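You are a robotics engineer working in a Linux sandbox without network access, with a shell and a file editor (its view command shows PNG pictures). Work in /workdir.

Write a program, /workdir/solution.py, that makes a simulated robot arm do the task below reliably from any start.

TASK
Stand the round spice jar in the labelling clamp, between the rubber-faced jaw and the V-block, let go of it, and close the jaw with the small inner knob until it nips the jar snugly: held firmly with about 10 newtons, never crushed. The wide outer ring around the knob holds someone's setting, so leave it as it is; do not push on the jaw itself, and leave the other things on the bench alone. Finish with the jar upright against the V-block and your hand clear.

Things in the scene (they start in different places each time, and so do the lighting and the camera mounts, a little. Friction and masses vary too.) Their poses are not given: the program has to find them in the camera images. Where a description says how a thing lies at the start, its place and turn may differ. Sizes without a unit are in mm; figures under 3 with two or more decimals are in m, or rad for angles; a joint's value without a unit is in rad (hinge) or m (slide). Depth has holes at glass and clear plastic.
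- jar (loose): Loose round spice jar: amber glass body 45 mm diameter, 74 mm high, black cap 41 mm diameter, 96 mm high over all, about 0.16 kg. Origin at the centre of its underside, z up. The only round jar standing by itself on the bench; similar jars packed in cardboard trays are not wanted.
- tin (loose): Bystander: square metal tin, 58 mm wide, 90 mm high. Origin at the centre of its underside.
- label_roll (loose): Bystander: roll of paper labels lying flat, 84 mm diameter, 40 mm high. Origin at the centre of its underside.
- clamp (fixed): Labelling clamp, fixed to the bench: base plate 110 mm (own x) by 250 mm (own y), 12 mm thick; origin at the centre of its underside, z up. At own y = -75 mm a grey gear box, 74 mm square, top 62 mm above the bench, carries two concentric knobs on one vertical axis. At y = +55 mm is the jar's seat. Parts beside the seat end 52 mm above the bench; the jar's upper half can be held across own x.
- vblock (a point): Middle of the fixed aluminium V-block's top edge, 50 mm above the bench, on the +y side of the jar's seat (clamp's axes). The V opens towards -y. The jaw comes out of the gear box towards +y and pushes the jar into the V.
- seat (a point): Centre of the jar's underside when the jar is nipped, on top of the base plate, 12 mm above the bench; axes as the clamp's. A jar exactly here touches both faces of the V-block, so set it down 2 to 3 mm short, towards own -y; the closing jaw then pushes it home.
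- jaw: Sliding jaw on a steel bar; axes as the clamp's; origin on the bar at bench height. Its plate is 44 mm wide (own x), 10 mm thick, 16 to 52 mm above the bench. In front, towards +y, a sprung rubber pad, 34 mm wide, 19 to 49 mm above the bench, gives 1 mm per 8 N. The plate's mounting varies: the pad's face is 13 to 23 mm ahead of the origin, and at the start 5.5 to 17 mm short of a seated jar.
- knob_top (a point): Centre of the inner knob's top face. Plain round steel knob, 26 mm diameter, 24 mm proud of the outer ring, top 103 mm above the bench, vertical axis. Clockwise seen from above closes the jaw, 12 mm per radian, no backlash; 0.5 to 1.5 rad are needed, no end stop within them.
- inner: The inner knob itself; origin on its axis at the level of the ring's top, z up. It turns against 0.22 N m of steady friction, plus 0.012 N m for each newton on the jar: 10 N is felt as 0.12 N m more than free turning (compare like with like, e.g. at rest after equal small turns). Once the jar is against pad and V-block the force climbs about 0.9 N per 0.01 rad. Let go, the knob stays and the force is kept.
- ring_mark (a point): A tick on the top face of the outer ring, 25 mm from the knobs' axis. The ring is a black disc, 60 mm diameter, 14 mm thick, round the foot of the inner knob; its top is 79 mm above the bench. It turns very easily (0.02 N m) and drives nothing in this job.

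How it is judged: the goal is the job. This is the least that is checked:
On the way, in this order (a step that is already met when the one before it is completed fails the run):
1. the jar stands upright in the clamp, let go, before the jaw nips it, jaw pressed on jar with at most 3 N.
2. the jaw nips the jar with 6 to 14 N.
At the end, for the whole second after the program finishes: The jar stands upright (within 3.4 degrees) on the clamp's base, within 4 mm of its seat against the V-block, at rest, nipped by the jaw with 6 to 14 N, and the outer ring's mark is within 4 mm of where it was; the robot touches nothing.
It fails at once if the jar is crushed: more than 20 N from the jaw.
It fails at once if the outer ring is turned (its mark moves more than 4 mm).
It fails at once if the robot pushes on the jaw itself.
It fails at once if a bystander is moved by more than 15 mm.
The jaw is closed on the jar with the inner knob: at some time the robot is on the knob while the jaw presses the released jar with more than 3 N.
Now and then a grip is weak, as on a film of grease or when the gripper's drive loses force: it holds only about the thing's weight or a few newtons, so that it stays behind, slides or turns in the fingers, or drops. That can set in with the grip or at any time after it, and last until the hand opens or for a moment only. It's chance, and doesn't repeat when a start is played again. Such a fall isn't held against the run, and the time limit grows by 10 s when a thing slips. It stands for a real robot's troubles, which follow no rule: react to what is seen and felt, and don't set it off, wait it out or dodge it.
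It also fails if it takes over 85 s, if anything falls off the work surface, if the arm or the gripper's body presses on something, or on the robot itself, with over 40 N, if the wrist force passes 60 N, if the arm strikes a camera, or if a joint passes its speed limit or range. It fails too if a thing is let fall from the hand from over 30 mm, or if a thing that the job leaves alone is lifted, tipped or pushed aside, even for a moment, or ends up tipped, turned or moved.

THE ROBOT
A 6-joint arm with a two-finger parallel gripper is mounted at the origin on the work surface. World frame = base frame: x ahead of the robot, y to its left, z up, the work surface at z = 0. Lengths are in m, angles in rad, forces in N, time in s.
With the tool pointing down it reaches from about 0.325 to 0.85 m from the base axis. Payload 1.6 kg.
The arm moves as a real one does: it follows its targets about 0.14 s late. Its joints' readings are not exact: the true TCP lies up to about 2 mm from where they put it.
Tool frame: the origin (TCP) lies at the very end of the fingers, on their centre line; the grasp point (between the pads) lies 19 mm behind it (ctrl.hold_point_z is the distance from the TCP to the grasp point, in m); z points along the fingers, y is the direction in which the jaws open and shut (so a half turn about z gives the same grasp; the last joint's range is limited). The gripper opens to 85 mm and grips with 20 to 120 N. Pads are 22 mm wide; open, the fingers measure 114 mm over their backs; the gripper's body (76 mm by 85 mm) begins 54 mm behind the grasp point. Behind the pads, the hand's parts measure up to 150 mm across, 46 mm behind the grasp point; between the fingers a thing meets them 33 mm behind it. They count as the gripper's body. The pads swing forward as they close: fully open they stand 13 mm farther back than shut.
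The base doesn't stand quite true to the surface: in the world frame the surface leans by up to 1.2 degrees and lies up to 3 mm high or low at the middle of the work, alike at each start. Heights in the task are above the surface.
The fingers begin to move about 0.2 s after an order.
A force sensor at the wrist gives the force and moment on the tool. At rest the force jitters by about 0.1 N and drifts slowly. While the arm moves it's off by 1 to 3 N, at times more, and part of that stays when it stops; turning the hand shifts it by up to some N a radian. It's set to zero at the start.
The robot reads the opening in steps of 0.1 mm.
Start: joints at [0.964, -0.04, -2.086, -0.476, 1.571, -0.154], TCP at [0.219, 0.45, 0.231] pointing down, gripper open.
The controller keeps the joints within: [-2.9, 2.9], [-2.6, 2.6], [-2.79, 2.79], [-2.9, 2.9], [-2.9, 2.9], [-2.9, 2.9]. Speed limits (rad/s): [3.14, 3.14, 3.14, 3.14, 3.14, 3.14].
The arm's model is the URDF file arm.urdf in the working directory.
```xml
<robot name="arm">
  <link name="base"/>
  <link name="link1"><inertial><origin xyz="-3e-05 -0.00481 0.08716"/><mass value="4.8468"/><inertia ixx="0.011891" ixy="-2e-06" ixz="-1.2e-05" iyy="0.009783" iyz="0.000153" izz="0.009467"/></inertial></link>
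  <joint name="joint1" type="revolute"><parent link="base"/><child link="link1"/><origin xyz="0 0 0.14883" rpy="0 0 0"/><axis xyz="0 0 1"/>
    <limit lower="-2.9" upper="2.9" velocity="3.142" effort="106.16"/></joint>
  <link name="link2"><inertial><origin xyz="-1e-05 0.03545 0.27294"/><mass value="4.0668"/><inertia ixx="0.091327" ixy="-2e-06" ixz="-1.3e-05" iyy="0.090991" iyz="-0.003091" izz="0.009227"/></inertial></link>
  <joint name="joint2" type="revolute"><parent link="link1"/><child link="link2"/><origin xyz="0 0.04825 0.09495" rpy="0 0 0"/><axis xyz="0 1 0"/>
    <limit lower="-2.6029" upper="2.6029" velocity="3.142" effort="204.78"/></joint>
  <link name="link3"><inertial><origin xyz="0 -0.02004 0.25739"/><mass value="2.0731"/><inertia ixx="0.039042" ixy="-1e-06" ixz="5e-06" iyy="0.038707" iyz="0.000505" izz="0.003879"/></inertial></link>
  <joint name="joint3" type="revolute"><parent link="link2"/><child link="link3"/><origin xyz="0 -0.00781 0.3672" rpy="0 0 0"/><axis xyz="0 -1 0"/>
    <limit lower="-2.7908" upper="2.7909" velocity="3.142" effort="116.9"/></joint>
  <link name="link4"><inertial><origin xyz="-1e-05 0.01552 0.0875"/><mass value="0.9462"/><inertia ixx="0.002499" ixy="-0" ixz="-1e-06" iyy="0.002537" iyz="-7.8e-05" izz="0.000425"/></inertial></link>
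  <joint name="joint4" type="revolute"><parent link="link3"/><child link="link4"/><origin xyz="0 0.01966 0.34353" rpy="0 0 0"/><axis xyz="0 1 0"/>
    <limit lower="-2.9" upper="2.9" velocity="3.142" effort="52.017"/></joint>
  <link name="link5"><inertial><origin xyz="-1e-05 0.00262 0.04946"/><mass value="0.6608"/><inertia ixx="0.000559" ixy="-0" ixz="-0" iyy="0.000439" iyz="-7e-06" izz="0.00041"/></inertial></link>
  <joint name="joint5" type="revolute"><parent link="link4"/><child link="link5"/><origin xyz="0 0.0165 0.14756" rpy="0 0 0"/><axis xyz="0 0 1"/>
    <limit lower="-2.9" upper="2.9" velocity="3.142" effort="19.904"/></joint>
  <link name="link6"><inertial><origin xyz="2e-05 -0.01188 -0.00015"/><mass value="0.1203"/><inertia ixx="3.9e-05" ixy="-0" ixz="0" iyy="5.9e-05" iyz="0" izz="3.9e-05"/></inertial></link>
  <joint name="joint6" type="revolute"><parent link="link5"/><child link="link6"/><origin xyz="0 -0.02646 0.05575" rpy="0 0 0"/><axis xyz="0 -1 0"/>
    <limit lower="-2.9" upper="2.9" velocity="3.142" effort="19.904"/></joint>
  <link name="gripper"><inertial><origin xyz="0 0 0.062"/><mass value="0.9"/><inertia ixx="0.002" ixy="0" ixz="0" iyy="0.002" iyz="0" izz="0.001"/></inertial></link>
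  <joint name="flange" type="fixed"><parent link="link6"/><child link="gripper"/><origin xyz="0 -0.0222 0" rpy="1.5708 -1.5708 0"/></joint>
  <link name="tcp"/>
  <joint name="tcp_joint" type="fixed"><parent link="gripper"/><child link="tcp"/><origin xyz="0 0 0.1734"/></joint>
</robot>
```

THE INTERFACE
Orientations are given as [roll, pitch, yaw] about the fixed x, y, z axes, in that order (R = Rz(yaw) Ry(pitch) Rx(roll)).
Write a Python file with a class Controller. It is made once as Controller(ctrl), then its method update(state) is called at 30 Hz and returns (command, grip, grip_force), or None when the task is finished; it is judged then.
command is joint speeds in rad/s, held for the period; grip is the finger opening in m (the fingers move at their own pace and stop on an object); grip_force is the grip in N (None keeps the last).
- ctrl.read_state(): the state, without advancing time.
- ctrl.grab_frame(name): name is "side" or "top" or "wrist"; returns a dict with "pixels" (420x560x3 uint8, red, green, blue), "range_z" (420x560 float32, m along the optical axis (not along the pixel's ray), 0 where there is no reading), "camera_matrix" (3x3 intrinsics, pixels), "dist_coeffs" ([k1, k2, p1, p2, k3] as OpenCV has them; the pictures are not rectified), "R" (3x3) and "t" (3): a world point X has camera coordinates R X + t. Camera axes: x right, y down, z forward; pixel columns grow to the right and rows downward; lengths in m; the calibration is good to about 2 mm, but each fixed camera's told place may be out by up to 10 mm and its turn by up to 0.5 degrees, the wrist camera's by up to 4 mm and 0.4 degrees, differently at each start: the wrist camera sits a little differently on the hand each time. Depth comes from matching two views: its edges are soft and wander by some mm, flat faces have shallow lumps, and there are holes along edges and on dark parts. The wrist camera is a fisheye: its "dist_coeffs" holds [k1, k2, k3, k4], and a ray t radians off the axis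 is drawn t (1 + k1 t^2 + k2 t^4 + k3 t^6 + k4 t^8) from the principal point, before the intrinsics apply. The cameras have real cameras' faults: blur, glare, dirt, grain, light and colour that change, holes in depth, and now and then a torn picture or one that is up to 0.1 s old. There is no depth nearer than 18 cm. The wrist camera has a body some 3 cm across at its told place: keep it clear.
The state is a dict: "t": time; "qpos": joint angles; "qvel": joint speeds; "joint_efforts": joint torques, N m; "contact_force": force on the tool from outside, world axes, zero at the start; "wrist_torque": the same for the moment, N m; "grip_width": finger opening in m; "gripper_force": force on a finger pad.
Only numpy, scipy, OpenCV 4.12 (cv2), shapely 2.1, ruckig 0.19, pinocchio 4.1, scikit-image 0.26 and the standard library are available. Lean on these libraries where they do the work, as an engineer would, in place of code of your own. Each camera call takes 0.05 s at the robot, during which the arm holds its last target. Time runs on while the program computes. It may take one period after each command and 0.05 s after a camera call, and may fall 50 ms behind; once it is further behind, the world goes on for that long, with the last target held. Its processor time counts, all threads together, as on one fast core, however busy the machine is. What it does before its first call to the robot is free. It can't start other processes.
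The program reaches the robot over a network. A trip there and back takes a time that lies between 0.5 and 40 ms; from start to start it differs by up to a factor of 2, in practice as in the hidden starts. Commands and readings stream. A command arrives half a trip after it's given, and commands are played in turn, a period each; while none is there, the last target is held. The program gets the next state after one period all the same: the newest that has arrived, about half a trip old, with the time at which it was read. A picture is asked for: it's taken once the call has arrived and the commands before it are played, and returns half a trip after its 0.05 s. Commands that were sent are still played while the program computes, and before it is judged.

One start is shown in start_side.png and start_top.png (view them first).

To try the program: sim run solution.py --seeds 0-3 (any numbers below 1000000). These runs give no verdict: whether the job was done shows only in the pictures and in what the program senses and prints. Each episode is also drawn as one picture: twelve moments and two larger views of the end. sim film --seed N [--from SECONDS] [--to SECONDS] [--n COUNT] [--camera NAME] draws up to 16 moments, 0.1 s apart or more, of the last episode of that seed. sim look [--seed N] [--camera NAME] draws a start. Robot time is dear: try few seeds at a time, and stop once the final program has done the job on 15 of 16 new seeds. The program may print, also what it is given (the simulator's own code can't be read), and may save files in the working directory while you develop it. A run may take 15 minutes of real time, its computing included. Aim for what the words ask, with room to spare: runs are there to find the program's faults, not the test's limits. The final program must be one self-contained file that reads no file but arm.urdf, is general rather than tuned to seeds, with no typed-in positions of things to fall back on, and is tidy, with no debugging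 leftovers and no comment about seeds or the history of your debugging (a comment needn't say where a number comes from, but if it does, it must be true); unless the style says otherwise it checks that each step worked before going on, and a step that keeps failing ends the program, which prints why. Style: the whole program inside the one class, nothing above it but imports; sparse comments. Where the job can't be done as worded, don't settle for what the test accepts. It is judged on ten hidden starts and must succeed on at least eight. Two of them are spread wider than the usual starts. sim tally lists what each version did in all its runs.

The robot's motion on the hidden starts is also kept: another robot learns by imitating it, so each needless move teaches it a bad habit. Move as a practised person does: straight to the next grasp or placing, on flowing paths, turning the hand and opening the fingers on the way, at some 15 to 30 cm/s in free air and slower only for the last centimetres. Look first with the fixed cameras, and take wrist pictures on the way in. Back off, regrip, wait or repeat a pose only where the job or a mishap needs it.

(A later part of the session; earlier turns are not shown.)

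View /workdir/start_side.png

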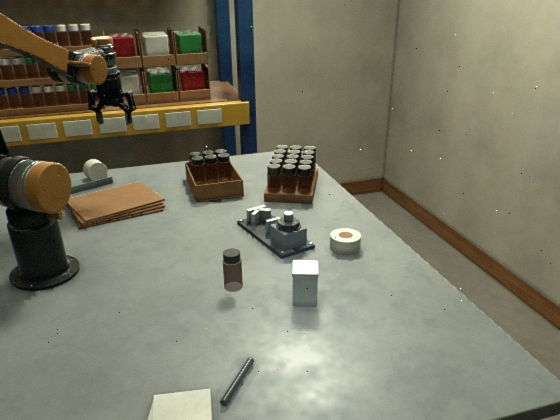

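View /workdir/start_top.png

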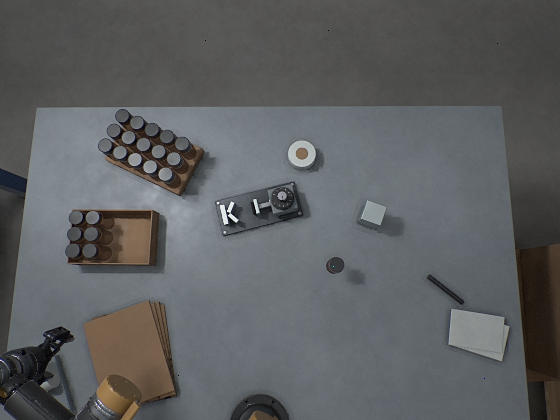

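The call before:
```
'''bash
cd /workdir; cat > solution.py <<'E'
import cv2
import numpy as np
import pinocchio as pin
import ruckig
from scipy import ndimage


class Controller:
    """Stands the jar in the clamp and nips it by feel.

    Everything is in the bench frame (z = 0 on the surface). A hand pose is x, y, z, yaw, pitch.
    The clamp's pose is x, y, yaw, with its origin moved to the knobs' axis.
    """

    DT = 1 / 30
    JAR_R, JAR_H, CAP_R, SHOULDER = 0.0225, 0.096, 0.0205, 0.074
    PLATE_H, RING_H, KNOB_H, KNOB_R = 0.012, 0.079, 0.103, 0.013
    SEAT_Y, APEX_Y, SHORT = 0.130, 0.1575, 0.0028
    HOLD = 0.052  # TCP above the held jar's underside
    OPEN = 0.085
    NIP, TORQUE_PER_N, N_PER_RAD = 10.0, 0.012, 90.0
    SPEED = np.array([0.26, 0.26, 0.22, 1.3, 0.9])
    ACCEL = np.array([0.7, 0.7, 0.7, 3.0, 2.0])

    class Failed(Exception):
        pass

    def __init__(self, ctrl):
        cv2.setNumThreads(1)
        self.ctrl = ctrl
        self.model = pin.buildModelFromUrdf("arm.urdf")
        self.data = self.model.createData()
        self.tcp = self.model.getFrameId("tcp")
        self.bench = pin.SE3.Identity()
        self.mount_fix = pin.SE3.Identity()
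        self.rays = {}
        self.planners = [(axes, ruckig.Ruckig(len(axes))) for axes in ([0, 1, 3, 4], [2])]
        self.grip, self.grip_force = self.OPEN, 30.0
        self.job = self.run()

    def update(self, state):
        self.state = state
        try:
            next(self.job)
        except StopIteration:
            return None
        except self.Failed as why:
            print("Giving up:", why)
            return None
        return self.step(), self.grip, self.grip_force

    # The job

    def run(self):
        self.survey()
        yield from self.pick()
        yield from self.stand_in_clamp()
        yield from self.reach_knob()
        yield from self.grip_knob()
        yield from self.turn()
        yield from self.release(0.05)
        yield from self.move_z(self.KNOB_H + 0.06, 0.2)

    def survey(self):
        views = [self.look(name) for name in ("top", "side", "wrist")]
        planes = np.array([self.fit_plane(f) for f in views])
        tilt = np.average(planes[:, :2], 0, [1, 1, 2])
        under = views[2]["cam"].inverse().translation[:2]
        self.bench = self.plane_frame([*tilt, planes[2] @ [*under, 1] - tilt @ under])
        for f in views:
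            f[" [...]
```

View /workdir/a.png

```text
seed 0: ran (27.43 s, 0.09 s of it while the program computed)
  : {'wrist_N': 13.23, 'joint_speed': 0.23}
  printed:
    0.0 calibrate [-0.0015  0.0017 -0.0017] d [ 0.5 -0.3  0.3] q 0.99
    3.7 calibrate [-0.0003  0.      0.0008] d [-0.3  0.   0.8] q 0.97
    3.7 pick [ 0.6329 -0.2833] d [-0.8 -2. ] q 0.62
    8.8 locate_clamp [ 0.4519  0.0643 -0.4278] d [ 5.9 -1.  28.7] q 0.90
    8.8 locate_clamp [ 0.4519  0.0643 -0.4279 -0.0001] d [-0.  -0.  -0.  -0.1] q 0.90
    13.1 locate_clamp [ 0.4513  0.0642 -0.4225] d [-0.6 -0.1  5.3] q 0.77
    13.1 locate_clamp [ 0.4509  0.0633 -0.4244 -0.0021] d [-0.4 -0.9 -1.8 -2.1] q 0.81
seed 1: stopped at 13.83 s: the program stopped with an error, or used up its computing time (13.83 s, 0.06 s of it while the program computed)
  : {'wrist_N': 3.15, 'joint_speed': 0.32}
  printed:
    Traceback (most recent call last):
      File "/workdir/dbg.py", line 23, in update
        r=B.update(s,st)
      File "<string>", line 50, in update
      File "<string>", line 205, in step
    ruckig.RuckigError: 
    [ruckig] error in step 2 in dof: 1 for t sync: 0.000000 input: 
    inp.synchronization = Synchronization.Phase
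    inp.current_position = [0.6913533268329143, -0.0340857801590267, 1.977411362449996, 0]
    inp.current_velocity = [-1.337685467347786e-20, 9.756329981033302e-19, 5.648286817423425e-18, 0]
    inp.current_acceleration = [0, -1.317624123958056e-15, 0, 0]
    inp.target_position = [0.6913533268329143, -0.0340857801590267, 1.977411362449996, 0]
    inp.target_velocity = [0, 0, 0, 0]
    inp.target_acceleration = [0, 0, 0, 0]
    inp.max_velocity = [0.26, 0.26, 1.3, 0.9]
    inp.max_acceleration = [0.7, 0.7, 3, 2]
    inp.max_jerk = [5.6, 5.6, 24, 16]
    inp.max_position = [inf, inf, inf, inf]
    inp.min_position = [-inf, -inf, -inf, -inf]
    
    0.0 calibrate [-0.001  -0.002  -0.0012] d [-0.  -0.   0.8] q 1.00
    3.6 calibrate [-0.0005 -0.      0.0009] d [ 0.5 -0.  -1.1] q 1.00
    3.6 pick [ 0.6283 -0.2906] d [ 1.5 -2.8] q 0.85
    8.5 locate_clamp [ 0.691  -0.0322  0.4074] d [ -5.1  -2.4 -26. ] q 0.87
    8.5 locate_clamp [ 0.691  -0.0326  0.4066 -0.0016] d [-0.  -0.4 -0.8 -1.6] q 0.90
    13.6 locate_clamp [ 0.6911 -0.0327  0.4052] d [ 0.1 -0.2 -1.4] q 0.51
    13.6 locate_clamp [ 0.6914 -0.0341  0.4089 -0.0029] d [ 0.3 -1.4  3.7 -2.9] q 0.61
2 run
3.04 z175.3 yaw1.127/1.127 e [-23.1  43.4   5.4] tr [0. 0. 0.] F [-0.3  0.1  1. ] M [ 0.023 -0.007 -0.002] w85.0 g0 pick/travel
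3.17 z172.3 yaw1.128/1.128 e [-23.1  39.7   5.5] tr [0. 0. 0.] F [-0.4 -0.2 -0.9] M [ 0.003  0.002 -0.001] w85.0 g0 pick/travel
3.31 z169.4 yaw1.128/1.128 e [-21.7  26.9   5.5] tr [0. 0. 0.] F [ 0.9 -1.4 -0.4] M [-0.03  -0.009  0.002] w85.0 g0 pick/travel
3.44 z166.4 yaw1.129/1.128 e [-12.   11.9   5.5] tr [0. 0. 0.] F [ 0.3 -0.6  0.5] M [-0.039 -0.026  0.001] w85.0 g0 pick/travel
3.58 z163.9 yaw1.129/1.128 e [-3.2  2.1  4.7] tr [0. 0. 0.] F [ 0.3 -0.6 -0.3] M [-0.027 -0.026 -0.006] w85.0 g0 pick/glance/wait
3.71 z161.2 yaw1.129/1.130 e [-0.8  0.3  4.1] tr [ 0.1 -0.   0. ] F [-0.2 -0.4 -0.4] M [ 0.    -0.001 -0.   ] w85.0 g0 pick/move_z
3.89 z154.3 yaw1.129/1.130 e [1.8 0.3 8.1] tr [ 0.1 -0.   0. ] F [-0.1  0.1 -0.5] M [0.008 0.01  0.008] w85.0 g0 pick/move_z
4.03 z139.3 yaw1.129/1.131 e [ 2.4  0.1 18.4] tr [ 0.1 -0.   0. ] F [-0.4  0.7  0.7] M [ 0.017 -0.002  0.003] w77.3 g0 pick/move_z
4.16 z123.3 yaw1.129/1.131 e [ 1.5  0.5 20.2] tr [-0.4 -0.2  0. ] F [ 0.1 -1.4 -0.2] M [ 0.017 -0.004 -0.002] w66.0 g0 pick/move_z
4.29 z107.3 yaw1.129/1.131 e [ 0.8  0.5 20.1] tr [-0.9 -0.4  0. ] F [-0.4  0.2 -0.1] M [ 0.001 -0.002 -0.004] w66.0 g0 pick/move_z
4.42 z91.3 yaw1.129/1.130 e [ 0.2  0.2 20.1] tr [-1.  -0.5  0. ] F [-0.7  0.1 -0.2] M [ 0.01  -0.006 -0.   ] w66.0 g0 pick/move_z
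4.56 z75.3 yaw1.129/1.130 e [-0.   0.  20.1] tr [-1.  -0.5  0. ] F [ 0.5  1.  -0.6] M [ 0.011  0.001 -0.   ] w66.0 g0 pick/move_z
4.69 z61.0 yaw1.129/1.130 e [-0.1 -0.  18.4] tr [-1.  -0.5  0. ] F [-0.5 -0.7  0.2] M [ 0.016 -0.003 -0.003] w66.0 g0 pick/move_z
4.83 z56.3 yaw1.129/1.130 e [-0.3  0.1  8.7] tr [-0.9 -0.5  0. ] F [-0.   0.1 -1.1] M [ 0.003 -0.001  0.001] w66.0 g0 pick/move_z
4.96 z56.2 yaw1.129/1.130 e [-0.3  0.1  1.9] tr [-0.8 -0.6  0. ] F [-0.1  0.2 -0.4] M [ 0.013  0.006 -0.005] w66.0 g0 pick/wait
5.09 z56.2 yaw1.129/1.130 e [-0.  -0.1  0.8] tr [-0.8 -0.6  0. ] F [-0.1  0.2 -0.4] M [-0.001  0.001  0.001] w62.4 g0 pick/wait
5.22 z56.2 yaw1.129/1.130 e [ 0.3 -0.2  1. ] tr [-0.8 -0.5  0. ] F [ 0.2 -0.4  0.3] M [-0.037 -0.056 -0.001] w43.9 g32 pick/wait
5.36 z56.2 yaw1.129/1.130 e [ 0.3 -0.2  1. ] tr [-0.9 -0.5  0. ] F [0.  0.1 2.8] M [0.011 0.009 0.004] w43.9 g32 pick/wait
5.49 z56.2 yaw1.129/1.130 e [ 0.3 -0.2  1. ] tr [-1.1 -0.4  0. ] F [ 0.3 -0.1  2.7] M [0.009 0.009 0.002] w43.9 g32 pick/wait
5.62 z56.2 yaw1.129/1.130 e [ 0.3 -0.2  1. ] tr [-1.2 -0.3  0. ] F [0.4 0.  3.4] M [-0.031 -0.076 -0.   ] w43.9 g32 pick/wait
5.76 z56.2 yaw1.129/1.130 e [ 0.3 -0.1  0.9] tr [-1.3 -0.3  0. ] F [ 0.9 -0.4  6.1] M [-0.081 -0.123  0.002] w43.9 g32 pick/wait
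5.89 z56.5 yaw1.129/1.130 e [ 0.3 -0.1  0.6] tr [-1.4 -0.2  0. ] F [ 0.6 -0.4  7.3] M [-0.074 -0.12   0.004] w43.9 g33 stand_in_clamp/travel
6.03 z63.3 yaw1.129/1.130 e [ 0.1 -0.1 -6.1] tr [-1.5 -0.2  0. ] F [ 0.9 -0.3  5. ] M [-0.075 -0.111 -0.   ] w43.9 g32 stand_in_clamp/travel
6.16 z82.3 yaw1.129/1.130 e [ -2.    1.2 -22.8] tr [-1.  -0.5  0. ] F [-0.3  0.1 -2.1] M [ 0.005 -0.015  0.005] w43.9 g32 stand_in_clamp/travel
6.29 z109.4 yaw1.129/1.130 e [ -2.3   1.2 -34. ] tr [-0.3 -0.9  0. ] F [-1.1 -0.9 -1.4] M [ 0.011 -0.003  0.007] w43.9 g32 stand_in_clamp/travel
6.42 z132.4 yaw1.129/1.130 e [ -0.1  -4.  -31.5] tr [-0.3 -0.9  0. ] F [-0.9 -0.2 -2.2] M [ 0.005 -0.016 -0.001] w43.9 g32 stand_in_clamp/travel
6.56 z143.4 yaw1.129/1.130 e [  5.4 -17.4 -18.6] tr [-0.3 -0.9  0. ] F [-1.9 -1.6 -2.1] M [-0.014  0.034 -0.004] w43.9 g32 stand_in_clamp/travel
6.69 z144.7 yaw1.129/1.129 e [  9.6 -33.   -4.5] tr [-0.3 -0.9  0. ] F [ 1.6 -0.7 -0. ] M [-0.055 -0.027 -0.007] w43.9 g32 stand_in_clamp/travel
6.83 z144.7 yaw1.129/1.129 e [  9.3 -41.9  -1.3] tr [-0.3 -0.9  0. ] F [ 0.9 -0.9 -1. ] M [-0.036 -0.007 -0.008] w43.9 g32 stand_in_clamp/travel
6.96 z144.7 yaw1.129/1.130 e [  9.8 -43.9  -0.7] tr [-0.3 -0.9  0. ] F [-0.6 -0.4 -0.9] M [-0.008 -0.007  0.002] w43.9 g32 stand_in_clamp/travel
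7.09 z144.7 yaw1.129/1.130 e [  9.9 -44.   -0.6] tr [-0.3 -0.9  0. ] F [-0.7  0.5 -0.6] M [ 0.01  -0.006  0.002] w43.9 g32 stand_in_clamp/travel
7.22 z144.7 yaw1.129/1.130 e [ 10.  -44.   -0.5] tr [-0.3 -0.9  0. ] F [ 0.1  0.3 -1.4] M [ 0.002 -0.011 -0.001] w43.9 g32 stand_in_clamp/travel
7.36 z144.7 yaw1.129/1.130 e [ 10.  -44.   -0.4] tr [-0.3 -0.9  0. ] F [ 0.4 -0.1 -0.7] M [ 0.016 -0.008 -0.001] w43.9 g32 stand_in_clamp/travel
7.49 z144.7 yaw1.129/1.130 e [ 10.  -44.   -0.4] tr [-0.3 -0.9  0. ] F [-0.3  0.6 -0.2] M [ 0.019 -0.004 -0.002] w43.9 g32 stand_in_clamp/travel
7.62 z144.7 yaw1.129/1.130 e [ 10.1 -44.1  -0.4] tr [-0.3 -0.9  0. ] F [-0.6  0.2 -2.5] M [ 0.01  -0.01  -0.002] w43.9 g32 stand_in_clamp/travel
7.76 z144.7 yaw1.129/1.130 e [ 10.1 -44.1  -0.3] tr [-0.3 -0.9  0. ] F [-0.5  0.6 -0.6] M [ 0.008 -0.012 -0.004] w43.9 g32 stand_in_clamp/travel
7.89 z144.7 yaw1.129/1.130 e [ 10.1 -44.2  -0.3] tr [-0.3 -0.9  0. ] F [ 0.7  0.9 -0.7] M [ 0.009 -0.011 -0.003] w43.9 g32 stand_in_clamp/travel
8.03 z144.7 yaw1.129/1.130 e [ 10.1 -44.2  -0.3] tr [-0.3 -0.9  0. ] F [-0.1  0.1 -2.4] M [ 0.01  -0.006 -0.002] w43.9 g32 stand_in_clamp/travel
8.16 z141.8 yaw1.129/1.130 e [ 10.2 -42.8   2.5] tr [-0.3 -0.9  0. ] F [-1.  -0.2 -1.2] M [ 0.011 -0.01   0.004] w43.9 g32 stand_in_clamp/travel
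8.29 z140.0 yaw1.129/1.131 e [ 10.4 -32.    3.7] tr [-0.3 -0.9  0. ] F [ 1.2  0.4 -1.6] M [ 0.043 -0.029  0.001] w43.9 g32 stand_in_clamp/travel
8.43 z140.0 yaw1.129/1.133 e [  9.  -16.6   1.8] tr [-0.3 -0.9  0. ] F [-0.1  0.4 -0.6] M [ 0.069 -0.009 -0.003] w43.9 g32 stand_in_clamp/travel
8.56 z139.2 yaw1.129/1.132 e [ 2.8 -4.3  0.6] tr [-0.3 -0.9  0. ] F [-0.4  0.5 -1.4] M [ 0.066  0.03  -0.002] w43.9 g32 stand_in_clamp/glance/wait
8.69 z136.5 yaw1.129/1.131 e [ 0.4 -0.6  2.9] tr [-0.3 -0.8  0. ] F [-0.4  0.1 -1.4] M [0.018 0.016 0.   ] w43.9 g32 stand_in_clamp/locate_clamp
8.88 z132.4 yaw1.133/1.129 e [ 2.6 -0.8  6. ] tr [-0.3 -0.8  0. ] F [-0.2  0.2 -1.4] M [ 0.019 -0.012 -0.001] w43.9 g32 stand_in_clamp/move_z
9.02 z127.1 yaw1.140/1.130 e [ 6.5 -1.6  7.3] tr [-0.3 -0.8  0. ] F [ 0.  -0.1 -0.8] M [ 0.008 -0.008  0.001] w43.9 g32 stand_in_clamp/move_z
9.15 z121.7 yaw1.143/1.138 e [ 2.6 -0.9  7.2] tr [-0.3 -0.8  0. ] F [ 0.   0.  -1.1] M [ 0.014  0.017 -0.002] w43.9 g32 stand_in_clamp/move_z
9.28 z116.4 yaw1.143/1.142 e [ 0.5 -0.5  7.1] tr [-0.4 -0.8  0. ] F [-0.  -0.  -1.1] M [ 0.007  0.012 -0.004] w43.9 g32 stand_in_clamp/move_z
9.42 z111.2 yaw1.143/1.144 e [ 0.1 -0.2  6.9] tr [-0.4 -0.7  0. ] F [-0.1 -0.  -1.1] M [ 0.004 -0.001  0.009] w43.9 g32 stand_in_clamp/move_z
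9.55 z110.0 yaw1.143/1.144 e [-0.2 -0.   3. ] tr [-0.4 -0.6  0. ] F [ 0.1  0.  -1.7] M [ 0.002  0.001 -0.002] w43.9 g32 stand_in_clamp/move_z
9.68 z106.9 yaw1.143/1.144 e [-0.1  0.1  3.9] tr [-0.3 -0.7  0. ] F [ 0.  -0.2 -1.2] M [ 0.003  0.003 -0.   ] w43.9 g32 stand_in_clamp/move_z
9.82 z100.3 yaw1.143/1.144 e [0.1 0.2 7.9] tr [-0.4 -0.7  0. ] F [ 0.2  0.  -1.3] M [ 0.01  -0.005 -0.002] w43.9 g32 stand_in_clamp/move_z
9.95 z93.6 yaw1.143/1.144 e [-0.1  0.2  8.5] tr [-0.4 -0.8  0. ] F [-0.3  0.2 -1.2] M [ 0.003  0.004 -0.001] w43.9 g32 stand_in_clamp/move_z
10.08 z86.9 yaw1.143/1.145 e [-0.2  0.2  8.6] tr [-0.3 -0.9  0. ] F [ 0.1  0.6 -1.3] M [ 0.014 -0.002  0.   ] w43.9 g32 stand_in_clamp/move_z
10.22 z80.3 yaw1.143/1.145 e [-0.2  0.3  8.6] tr [-0.3 -1.   0. ] F [-0.6  0.2 -1.3] M [ 0.008  0.001 -0.003] w43.9 g32 stand_in_clamp/move_z
10.35 z73.6 yaw1.143/1.145 e [-0.1  0.3  8.6] tr [-0.2 -1.1  0. ] F [-0.1 -0.5 -1.6] M [-0.001  0.001  0.   ] w43.9 g32 stand_in_clamp/move_z
10.48 z70.1 yaw1.143/1.145 e [-0.1  0.1  5.6] tr [-0.2 -1.2  0. ] F [ 0.4  0.1 -1.3] M [ 0.012 -0.    -0.004] w43.9 g32 stand_in_clamp/move_z
10.62 z69.5 yaw1.143/1.145 e [-0.1 -0.2  2. ] tr [-0.1 -1.2  0. ] F [ 0.  -0.1 -1.3] M [ 0.005  0.    -0.003] w43.9 g32 stand_in_clamp
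10.75 z68.5 yaw1.143/1.144 e [ 0.2 -0.3  1.9] tr [-0.2 -1.1  0. ] F [-0.3  0.  -1. ] M [ 0.005 -0.    -0.003] w43.9 g32 stand_in_clamp
10.88 z67.4 yaw1.143/1.144 e [ 0.2 -0.3  1.9] tr [-0.2 -1.   0. ] F [-0.2  0.1 -0.8] M [ 0.016 -0.004 -0.004] w43.9 g32 stand_in_clamp
11.02 z66.3 yaw1.143/1.144 e [ 0.1 -0.3  1.9] tr [-0.3 -0.9  0. ] F [ 0.1 -0.  -1.3] M [ 0.011 -0.009  0.001] w43.9 g32 stand_in_clamp
11.15 z65.3 yaw1.143/1.144 e [ 0.1 -0.3  1.8] tr [-0.4 -0.7  0. ] F [-0.3  0.1 -1.6] M [ 0.008 -0.001 -0.005] w43.9 g32 stand_in_clamp
11.28 z64.5 yaw1.143/1.144 e [0.6 0.1 2.2] tr [-0.5 -0.7  0. ] F [-1.  -0.4  4.7] M [-0.028  0.277  0.007] w43.9 g32 stand_in_clamp/release
11.42 z66.5 yaw1.143/1.144 e [1.  0.3 0.2] tr [-0.8 -0.8  0. ] F [-1.3 -0.7  7.3] M [-0.059  0.372  0.008] w43.9 g33 stand_in_clamp/release
11.55 z66.7 yaw1.143/1.144 e [-0.4 -0.1 -1.1] tr [-1.  -0.9  0. ] F [-0.1  0.4 -0.2] M [ 0.013  0.009 -0.003] w57.0 g0 reach_knob
11.68 z70.9 yaw1.143/1.144 e [-0.7 -0.1 -4.7] tr [-0.7 -0.8  0. ] F [0.  0.1 0.3] M [ 0.015 -0.007  0.   ] w62.0 g0 reach_knob
11.82 z86.8 yaw1.143/1.143 e [ -1.8  -0.5 -17.3] tr [-0.2 -0.7  0. ] F [-0.5 -0.4 -0.9] M [ 0.005  0.006 -0.011] w62.0 g0 reach_knob
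11.95 z110.1 yaw1.143/1.144 e [ -1.2  -0.3 -27.1] tr [ 0.4 -0.5  0. ] F [ 1.2 -0.5 -1.1] M [ 0.003 -0.009  0.002] w62.0 g0 reach_knob
12.08 z128.4 yaw1.143/1.144 e [  0.3   0.9 -24.1] tr [ 0.5 -0.5  0. ] F [ 0.4  0.2 -0.2] M [ 0.013 -0.006  0.002] w62.0 g0 reach_knob/travel
12.22 z134.8 yaw1.143/1.144 e [  5.9  10.5 -11.4] tr [ 0.5 -0.5  0. ] F [0.2 0.  0.9] M [ 0.019 -0.024 -0.006] w62.0 g0 reach_knob/travel
12.35 z135.0 yaw1.143/1.147 e [15.8 26.1 -1. ] tr [ 0.5 -0.5  0. ] F [1.1 1.4 0.3] M [ 0.067 -0.036 -0.002] w62.0 g0 reach_knob/travel
12.48 z135.0 yaw1.143/1.146 e [15.7 37.4  0.2] tr [ 0.5 -0.5  0. ] F [-0.6  1.7  0.4] M [ 0.043 -0.003 -0.007] w62.0 g0 reach_knob/travel
12.62 z135.0 yaw1.143/1.146 e [11.9 37.5  0.5] tr [ 0.5 -0.5  0. ] F [-0.8  0.7  0.9] M [ 0.015  0.027 -0.003] w62.0 g0 reach_knob/travel
12.75 z135.0 yaw1.143/1.143 e [11.2 24.2  0.6] tr [ 0.5 -0.5  0. ] F [-1.2 -0.4  0.8] M [0.017 0.003 0.003] w62.0 g0 reach_knob/travel
12.88 z135.0 yaw1.143/1.142 e [ 7.6 10.   0.6] tr [ 0.5 -0.5  0. ] F [-0.8 -0.3  0.2] M [-0.036  0.01  -0.001] w62.0 g0 reach_knob/glance/wait
13.02 z132.9 yaw1.143/1.143 e [2.6 1.9 2.6] tr [ 0.5 -0.5  0. ] F [ 0.2 -0.8 -0. ] M [-0.03   0.012  0.004] w62.0 g0 reach_knob/glance/wait
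13.20 z129.3 yaw1.143/1.144 e [2.  0.8 5. ] tr [ 0.5 -0.5  0. ] F [0.1 0.2 0.3] M [ 0.013 -0.009  0.002] w46.5 g0 reach_knob/move_z
13.33 z120.6 yaw1.143/1.144 e [ 1.9  0.7 10.4] tr [ 0.5 -0.5  0. ] F [-0.2  0.   0.3] M [ 0.003  0.012 -0.002] w45.0 g0 reach_knob/move_z
13.47 z111.3 yaw1.143/1.144 e [ 1.3  0.3 11.9] tr [ 0.3 -0.5  0. ] F [-0.6  0.5  0.4] M [0.007 0.01  0.002] w45.0 g0 reach_knob/move_z
13.60 z101.9 yaw1.143/1.144 e [ 0.8  0.1 11.9] tr [-0.1 -0.6  0. ] F [-0.2  0.1 -0.5] M [ 0.    -0.001 -0.007] w45.0 g0 reach_knob/move_z
13.73 z92.6 yaw1.143/1.144 e [ 0.5  0.  11.9] tr [-0.4 -0.6  0. ] F [-0.2  0.4  0.2] M [ 0.002 -0.005  0.003] w45.0 g0 reach_knob/move_z
13.87 z86.4 yaw1.143/1.144 e [ 0.2 -0.   8.8] tr [-0.5 -0.6  0. ] F [-0.6  0.1  0.2] M [ 0.017  0.003 -0.001] w45.0 g0 reach_knob/move_z
14.00 z86.1 yaw1.143/1.144 e [-0.2 -0.   2.4] tr [-0.4 -0.6  0. ] F [-0.3  0.5  0.1] M [ 0.019  0.008 -0.001] w45.0 g0 grip_knob/wait
14.13 z86.1 yaw1.143/1.144 e [ 0.  -0.   0.8] tr [-0.4 -0.6  0. ] F [-0.   0.3 -0.1] M [ 0.016  0.004 -0.001] w45.0 g0 grip_knob/comply
14.27 z86.1 yaw1.143/1.144 e [ 0.1 -0.   0.7] tr [-0.4 -0.6  0. ] F [-0.5 -0.   0.2] M [ 0.009  0.007 -0.007] w45.0 g0 grip_knob/comply
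14.40 z86.1 yaw1.143/1.144 e [ 0.1 -0.   0.6] tr [-0.4 -0.6  0. ] F [ 0.   0.1 -0.2] M [ 0.009  0.002 -0.004] w36.7 g0 grip_knob/comply
14.53 z86.1 yaw1.143/1.144 e [ 0.7 -0.2  1.1] tr [-0.4 -0.6  0.1] F [-0.1 -1.3  4.8] M [-0.27   0.255  0.018] w23.8 g72 grip_knob/comply
14.67 z86.1 yaw1.143/1.144 e [ 0.7 -0.2  1. ] tr [-0.4 -0.6  0.2] F [-0.2 -1.5  5.6] M [-0.23   0.126  0.023] w23.8 g72 grip_knob/comply
14.80 z86.1 yaw1.143/1.144 e [ 0.7 -0.3  1.1] tr [-0.4 -0.6  0.3] F [-0.3 -1.5  5.3] M [-0.23   0.122  0.024] w23.8 g72 grip_knob/comply
14.93 z86.1 yaw1.143/1.144 e [ 0.7 -0.3  1.1] tr [-0.4 -0.7  0.4] F [-0.2 -1.4  5.4] M [-0.232  0.132  0.033] w23.8 g72 grip_knob/comply
15.07 z86.1 yaw1.143/1.144 e [ 0.7 -0.3  1.1] tr [-0.4 -0.7  0.5] F [-0.  -1.2  5.7] M [-0.229  0.071  0.027] w23.8 g72 grip_knob/comply
15.20 z86.1 yaw1.139/1.144 e [ 0.7 -0.3  1. ] tr [-0.4 -0.7  0.7] F [ 0.4 -1.6  6.6] M [-0.237 -0.048  0.022] w23.8 g72 turn/comply
15.33 z86.1 yaw1.120/1.142 e [ 0.6 -0.3  1.1] tr [-0.4 -0.7  0.8] F [ 3.2 -1.2  4.2] M [-0.244 -0.556  0.132] w23.8 g71 turn/comply
15.47 z86.1 yaw1.100/1.126 e [ 0.5 -0.2  1.1] tr [-0.2 -0.7  0.8] F [ 8.1 -1.4  0.4] M [-0.236 -1.496  0.236] w23.8 g71 turn/comply
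15.60 z86.1 yaw1.080/1.107 e [ 0.5 -0.2  1.1] tr [-0.  -0.8  0.8] F [ 6.8 -1.7  1.7] M [-0.206 -1.224  0.24 ] w23.8 g71 turn/comply
15.73 z86.1 yaw1.060/1.088 e [ 0.5 -0.2  1.1] tr [ 0.1 -0.8  0.9] F [ 5.7 -0.8  2.7] M [-0.17  -0.951  0.224] w23.8 g71 turn/comply
15.87 z86.1 yaw1.040/1.067 e [ 0.6 -0.2  1.1] tr [ 0.2 -0.8  0.9] F [ 3.7 -0.5  4.2] M [-0.14  -0.64   0.224] w23.8 g71 turn/comply
16.00 z86.1 yaw1.020/1.046 e [ 0.5 -0.2  1.1] tr [ 0.3 -0.8  1. ] F [ 4.5 -0.9  2.9] M [-0.194 -0.808  0.23 ] w23.8 g71 turn/comply
16.13 z86.1 yaw1.000/1.026 e [ 0.5 -0.2  1.1] tr [ 0.4 -0.8  1. ] F [ 4.9 -1.1  1. ] M [-0.221 -0.931  0.233] w23.8 g71 turn/comply
16.27 z86.1 yaw0.980/1.006 e [ 0.5 -0.2  1.1] tr [ 0.5 -0.8  1. ] F [ 4.  -1.6  1.7] M [-0.211 -0.74   0.229] w23.8 g71 turn/comply
16.40 z86.1 yaw0.960/0.986 e [ 0.5 -0.2  1.1] tr [ 0.5 -0.8  1.1] F [ 2.6 -1.5  1.3] M [-0.214 -0.595  0.229] w23.8 g71 turn/comply
16.53 z86.1 yaw0.940/0.966 e [ 0.5 -0.2  1.1] tr [ 0.6 -0.8  1.1] F [ 2.  -1.   1.3] M [-0.209 -0.405  0.223] w23.8 g71 turn/comply
16.67 z86.1 yaw0.920/0.946 e [ 0.5 -0.2  1.1] tr [ 0.6 -0.8  1.1] F [ 1.1 -0.9  1.2] M [-0.19  -0.188  0.225] w23.8 g71 turn/comply
16.80 z86.1 yaw0.900/0.926 e [ 0.5 -0.2  1.1] tr [ 0.6 -0.8  1.1] F [ 0.3 -0.9  1. ] M [-0.174 -0.001  0.224] w23.8 g71 turn/comply
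16.93 z86.1 yaw0.880/0.906 e [ 0.5 -0.2  1.1] tr [ 0.6 -0.8  1.1] F [-0.3 -1.3  0.8] M [-0.165  0.176  0.22 ] w23.8 g71 turn/comply
17.07 z86.1 yaw0.860/0.886 e [ 0.5 -0.1  1.1] tr [ 0.6 -0.9  1.1] F [-1.6 -1.3  0.7] M [-0.127  0.344  0.219] w23.8 g71 turn/comply
17.20 z86.1 yaw0.840/0.866 e [ 0.5 -0.1  1.1] tr [ 0.6 -0.9  1.1] F [-2.2 -1.1  0.4] M [-0.092  0.489  0.216] w23.8 g71 turn/comply
17.33 z86.1 yaw0.820/0.846 e [ 0.5 -0.1  1.1] tr [ 0.5 -0.9  1.1] F [-2.8 -0.7 -0.3] M [-0.075  0.571  0.22 ] w23.8 g71 turn/comply
17.47 z86.1 yaw0.800/0.826 e [ 0.5 -0.1  1.1] tr [ 0.5 -0.9  1.1] F [-2.7 -0.9 -1. ] M [-0.043  0.59   0.222] w23.8 g71 turn/comply
17.60 z86.1 yaw0.780/0.806 e [ 0.5 -0.1  1.1] tr [ 0.4 -0.9  1.1] F [-3.  -0.6 -2.4] M [-0.005  0.601  0.222] w23.8 g71 turn/comply
17.73 z86.1 yaw0.760/0.786 e [ 0.5 -0.1  1.1] tr [ 0.4 -0.9  1. ] F [-3.2 -0.2 -2.7] M [0.004 0.621 0.215] w23.8 g71 turn/comply
17.87 z86.1 yaw0.740/0.766 e [ 0.5 -0.1  1.1] tr [ 0.3 -0.9  1. ] F [-3.1 -0.2 -2.8] M [0.006 0.646 0.218] w23.8 g71 turn/comply
18.00 z86.1 yaw0.720/0.746 e [ 0.5 -0.1  1.1] tr [ 0.2 -0.9  0.9] F [-3.3 -0.  -2.9] M [0.008 0.671 0.215] w23.8 g71 turn/comply
18.13 z86.1 yaw0.700/0.726 e [ 0.5 -0.   1.2] tr [ 0.2 -0.9  0.9] F [-4.5 -0.5 -3.8] M [-0.009  0.89   0.215] w23.8 g71 turn/comply
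18.27 z86.1 yaw0.680/0.706 e [ 0.5 -0.   1.2] tr [ 0.1 -0.9  0.8] F [-5.5 -0.7 -5.1] M [-0.03   1.098  0.209] w23.8 g70 turn/comply
18.40 z86.1 yaw0.660/0.686 e [ 0.5 -0.   1.2] tr [-0.1 -0.9  0.7] F [-5.9 -0.9 -5.1] M [-0.044  1.239  0.215] w23.8 g70 turn/comply
18.53 z86.1 yaw0.640/0.666 e [0.5 0.  1.2] tr [-0.2 -0.9  0.6] F [-5.7 -0.9 -5.3] M [-0.024  1.173  0.21 ] w23.8 g70 turn/comply
18.67 z86.1 yaw0.620/0.646 e [0.4 0.  1.2] tr [-0.3 -0.9  0.4] F [-4.8 -0.8 -6.9] M [0.021 0.967 0.211] w23.8 g70 turn/comply
18.80 z86.1 yaw0.600/0.626 e [0.4 0.  1.2] tr [-0.4 -0.9  0.2] F [-2.9 -0.2 -8.9] M [0.04  0.636 0.216] w23.8 g70 turn/comply
18.93 z86.1 yaw0.580/0.606 e [0.4 0.1 1.2] tr [-0.4 -0.9  0. ] F [ -1.2  -0.5 -10.5] M [0.034 0.371 0.212] w23.8 g70 turn/comply
19.07 z86.1 yaw0.560/0.585 e [0.4 0.1 1.2] tr [-0.4 -0.9 -0.2] F [-3.3 -0.6 -8. ] M [0.027 0.697 0.211] w23.8 g70 turn/comply
19.20 z86.1 yaw0.540/0.567 e [0.4 0.1 1.2] tr [-0.5 -0.9 -0.3] F [-5.5 -1.  -3.2] M [0.052 1.183 0.209] w23.8 g71 turn/comply
19.33 z86.1 yaw0.520/0.547 e [0.4 0.1 1.1] tr [-0.7 -0.9 -0.3] F [-6.2 -0.9 -3.3] M [0.06  1.263 0.21 ] w23.8 g71 turn/comply
19.47 z86.1 yaw0.500/0.527 e [0.4 0.1 1.1] tr [-0.8 -0.9 -0.4] F [-5.2 -0.9 -3.4] M [0.056 1.06  0.207] w23.8 g71 turn/comply
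19.60 z86.1 yaw0.480/0.507 e [0.4 0.1 1.1] tr [-0.9 -0.9 -0.5] F [-3.8 -0.6 -2.8] M [0.063 0.951 0.209] w23.8 g71 turn/comply
19.73 z86.1 yaw0.460/0.486 e [0.4 0.1 1.1] tr [-1.  -0.9 -0.5] F [-5.2 -0.6  0.1] M [0.065 1.13  0.206] w23.8 g71 turn/comply
19.87 z86.1 yaw0.440/0.466 e [0.4 0.2 1.1] tr [-1.1 -0.9 -0.5] F [-4.9 -1.3 -0.4] M [0.056 1.034 0.212] w23.8 g71 turn/comply
20.00 z86.1 yaw0.420/0.446 e [0.4 0.2 1.1] tr [-1.2 -0.9 -0.5] F [-3.6 -0.6  0.2] M [0.058 0.857 0.214] w23.8 g71 turn/comply
20.13 z86.1 yaw0.400/0.426 e [0.3 0.2 1.1] tr [-1.2 -0.9 -0.5] F [-2.6 -0.7  1.8] M [0.044 0.642 0.219] w23.8 g71 turn/comply
20.27 z86.1 yaw0.380/0.406 e [0.3 0.2 1.1] tr [-1.2 -0.9 -0.4] F [-1.4  0.3  2.8] M [0.224 0.406 0.211] w23.8 g71 turn/comply
20.40 z86.1 yaw0.360/0.386 e [0.3 0.2 1.1] tr [-1.2 -0.9 -0.3] F [-0.3  1.4  3.7] M [0.456 0.141 0.216] w23.8 g71 turn/comply
20.53 z86.1 yaw0.340/0.366 e [0.3 0.2 1.1] tr [-1.2 -0.9 -0.3] F [1.4 2.7 4.2] M [ 0.674 -0.072  0.213] w23.8 g71 turn/comply
20.67 z86.1 yaw0.320/0.346 e [0.3 0.2 1.1] tr [-1.2 -0.8 -0.2] F [2.4 3.9 4.5] M [ 0.912 -0.26   0.217] w23.8 g71 turn/comply
20.80 z86.1 yaw0.300/0.326 e [0.2 0.2 1. ] tr [-1.2 -0.8 -0. ] F [2.9 4.2 6.2] M [ 1.008 -0.4    0.226] w23.8 g71 turn/comply
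20.93 z86.1 yaw0.280/0.305 e [0.2 0.2 1. ] tr [-1.1 -0.7  0.1] F [3.2 4.5 6.7] M [ 1.078 -0.496  0.231] w23.8 g71 turn/comply
21.07 z86.1 yaw0.260/0.285 e [0.2 0.2 1. ] tr [-1.  -0.6  0.3] F [4.  4.9 8.2] M [ 1.131 -0.616  0.237] w23.8 g72 turn/comply
21.20 z86.1 yaw0.240/0.265 e [0.2 0.2 1. ] tr [-0.9 -0.5  0.5] F [6.4 5.5 7.2] M [ 1.202 -1.069  0.235] w23.8 g72 turn/comply
21.33 z86.1 yaw0.220/0.245 e [0.2 0.2 1. ] tr [-0.8 -0.3  0.6] F [7.  5.9 5.9] M [ 1.272 -1.127  0.239] w23.8 g72 turn/comply
21.47 z86.1 yaw0.200/0.225 e [0.2 0.2 1. ] tr [-0.6 -0.2  0.8] F [5.9 6.  5.7] M [ 1.344 -1.034  0.232] w23.8 g71 turn/comply
21.60 z86.1 yaw0.180/0.204 e [0.2 0.3 1. ] tr [-0.5 -0.1  0.9] F [5.9 5.7 5.8] M [ 1.251 -0.95   0.237] w23.8 g71 turn/comply
21.73 z86.1 yaw0.160/0.184 e [0.2 0.3 1. ] tr [-0.4  0.   1. ] F [5.2 5.1 5.3] M [ 1.116 -0.867  0.229] w23.8 g71 turn/comply
21.87 z86.1 yaw0.140/0.164 e [0.2 0.3 1. ] tr [-0.3  0.1  1.1] F [5.1 4.4 5.9] M [ 1.009 -0.812  0.229] w23.8 g71 turn/comply
22.00 z86.1 yaw0.120/0.144 e [0.2 0.3 1.1] tr [-0.2  0.2  1.2] F [4.4 4.1 5.4] M [ 0.923 -0.794  0.223] w23.8 g71 turn/comply
22.13 z86.1 yaw0.100/0.124 e [0.2 0.4 1.1] tr [-0.1  0.3  1.4] F [4.7 3.6 4.5] M [ 0.902 -0.809  0.243] w23.8 g71 turn/comply
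22.27 z86.1 yaw0.080/0.104 e [0.2 0.4 1.1] tr [0.  0.3 1.4] F [4.6 3.6 4.4] M [ 0.873 -0.787  0.238] w23.8 g71 turn/comply
22.40 z86.1 yaw0.060/0.084 e [0.2 0.4 1.1] tr [0.1 0.4 1.5] F [4.2 3.5 4. ] M [ 0.85  -0.748  0.257] w23.8 g71 turn/comply
22.53 z86.1 yaw0.041/0.064 e [0.2 0.4 1.1] tr [0.2 0.4 1.6] F [4.3 3.2 3.8] M [ 0.821 -0.728  0.277] w23.8 g71 turn/comply
22.67 z86.1 yaw0.041/0.046 e [0.2 0.4 1.1] tr [0.3 0.5 1.7] F [4.5 2.3 2.4] M [ 0.741 -0.826  0.292] w23.8 g71 turn/comply
22.80 z86.1 yaw0.042/0.041 e [0.1 0.5 1.1] tr [0.4 0.5 1.7] F [5.3 2.  0.4] M [ 0.648 -0.914  0.296] w23.8 g71 turn/comply
22.93 z86.1 yaw0.042/0.041 e [0.2 0.5 1.1] tr [0.5 0.5 1.7] F [4.6 1.5 0.2] M [ 0.537 -0.812  0.287] w23.8 g71 turn/comply
23.07 z86.1 yaw0.042/0.042 e [0.1 0.5 1.1] tr [0.6 0.5 1.7] F [ 4.3 -0.  -2. ] M [ 0.321 -0.805  0.259] w23.8 g71 turn/comply
23.20 z86.1 yaw0.042/0.042 e [0.2 0.5 1.1] tr [0.7 0.5 1.6] F [ 3.4 -0.2 -3.2] M [ 0.272 -0.592  0.259] w23.8 g71 turn/comply
23.33 z86.1 yaw0.042/0.042 e [0.2 0.5 1.2] tr [0.7 0.5 1.6] F [ 1.8 -0.4 -3.9] M [ 0.22  -0.288  0.247] w23.8 g70 turn/comply
23.47 z86.1 yaw0.032/0.041 e [0.2 0.5 1.2] tr [0.7 0.5 1.5] F [ 0.3 -1.  -4.7] M [ 0.139 -0.02   0.292] w23.8 g70 turn/comply
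23.60 z86.1 yaw0.030/0.035 e [0.2 0.5 1.2] tr [0.7 0.5 1.4] F [-0.6 -0.9 -5.2] M [0.108 0.196 0.285] w23.8 g70 turn/comply
23.73 z86.1 yaw0.030/0.031 e [0.2 0.5 1.2] tr [0.7 0.5 1.3] F [-2.  -1.4 -5.8] M [0.095 0.39  0.292] w23.8 g70 turn/comply
23.87 z86.1 yaw0.030/0.031 e [0.3 0.5 1.2] tr [0.7 0.5 1.1] F [-2.5 -1.6 -7.6] M [0.016 0.477 0.29 ] w23.8 g70 turn/comply
24.00 z86.1 yaw0.030/0.031 e [0.3 0.5 1.2] tr [0.6 0.4 0.9] F [-4.5 -2.  -9.5] M [0.022 0.854 0.257] w23.8 g70 turn/comply
24.13 z86.1 yaw0.030/0.031 e [0.4 0.5 1.2] tr [0.5 0.4 0.7] F [-8.7 -1.8 -5.9] M [0.044 1.72  0.231] w23.8 g70 turn/comply
24.27 z86.1 yaw0.023/0.031 e [0.4 0.6 1.2] tr [0.2 0.4 0.6] F [-10.9  -2.3  -4.8] M [-0.047  2.103  0.236] w23.8 g70 turn/comply
24.40 z86.1 yaw0.018/0.026 e [0.4 0.6 1.2] tr [-0.1  0.3  0.5] F [-11.1  -2.5  -5.7] M [-0.075  2.159  0.271] w23.8 g70 turn/comply
24.53 z86.1 yaw0.018/0.021 e [0.4 0.6 1.2] tr [-0.3  0.3  0.4] F [-8.9 -2.5 -7. ] M [-0.046  1.727  0.278] w23.8 g70 turn/comply
24.67 z86.1 yaw0.018/0.020 e [0.3 0.6 1.2] tr [-0.5  0.2  0.2] F [-6.9 -1.9 -8.8] M [0.024 1.336 0.286] w23.8 g70 turn/comply
24.80 z86.1 yaw0.018/0.020 e [0.3 0.6 1.2] tr [-0.6  0.2  0. ] F [-6.8 -1.4 -7.6] M [0.023 1.356 0.289] w23.8 g70 turn/comply
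24.93 z86.1 yaw0.018/0.020 e [0.3 0.6 1.2] tr [-0.8  0.2 -0.2] F [-6.9 -1.7 -6.8] M [0.03  1.353 0.28 ] w23.8 g70 turn/comply
25.07 z86.1 yaw0.018/0.020 e [0.3 0.6 1.2] tr [-0.8  0.2 -0.2] F [-6.5 -1.7 -6.2] M [0.02  1.32  0.287] w23.8 g70 release
25.20 z86.1 yaw0.018/0.020 e [0.3 0.6 1.2] tr [-0.8  0.2 -0.2] F [-6.5 -1.8 -6.3] M [0.024 1.306 0.282] w23.8 g70 release
25.33 z86.1 yaw0.018/0.019 e [1.9 0.8 2.4] tr [-0.8  0.2 -0.2] F [ 0.7 -0.3  0.2] M [ 0.002 -0.036 -0.004] w42.0 g0 release
25.47 z88.3 yaw0.018/0.019 e [1.8 0.9 0.2] tr [-0.8  0.2 -0.2] F [ 0.6 -0.5 -0.1] M [-0.009 -0.006 -0.005] w50.0 g0 move_z
25.60 z101.1 yaw0.018/0.019 e [  0.6   1.  -12.1] tr [-0.8  0.2 -0.2] F [ 1.  -1.1 -0.7] M [-0.014 -0.034 -0.012] w50.0 g0 move_z
25.73 z124.6 yaw0.018/0.019 e [ -1.1   1.  -26.2] tr [-0.8  0.2 -0.2] F [-0.7 -0.  -0. ] M [-0.005 -0.022 -0.004] w50.0 g0 move_z
25.87 z148.0 yaw0.018/0.019 e [ -0.6   0.8 -29.1] tr [-0.8  0.2 -0.2] F [ 1.  -0.8 -0.3] M [-0.008 -0.023 -0.003] w50.0 g0 move_z
26.00 z160.8 yaw0.018/0.019 e [  0.    0.6 -18.9] tr [-0.8  0.2 -0.2] F [ 0.1 -0.6  0.6] M [-0.01  -0.027 -0.005] w50.0 g0 move_z
```

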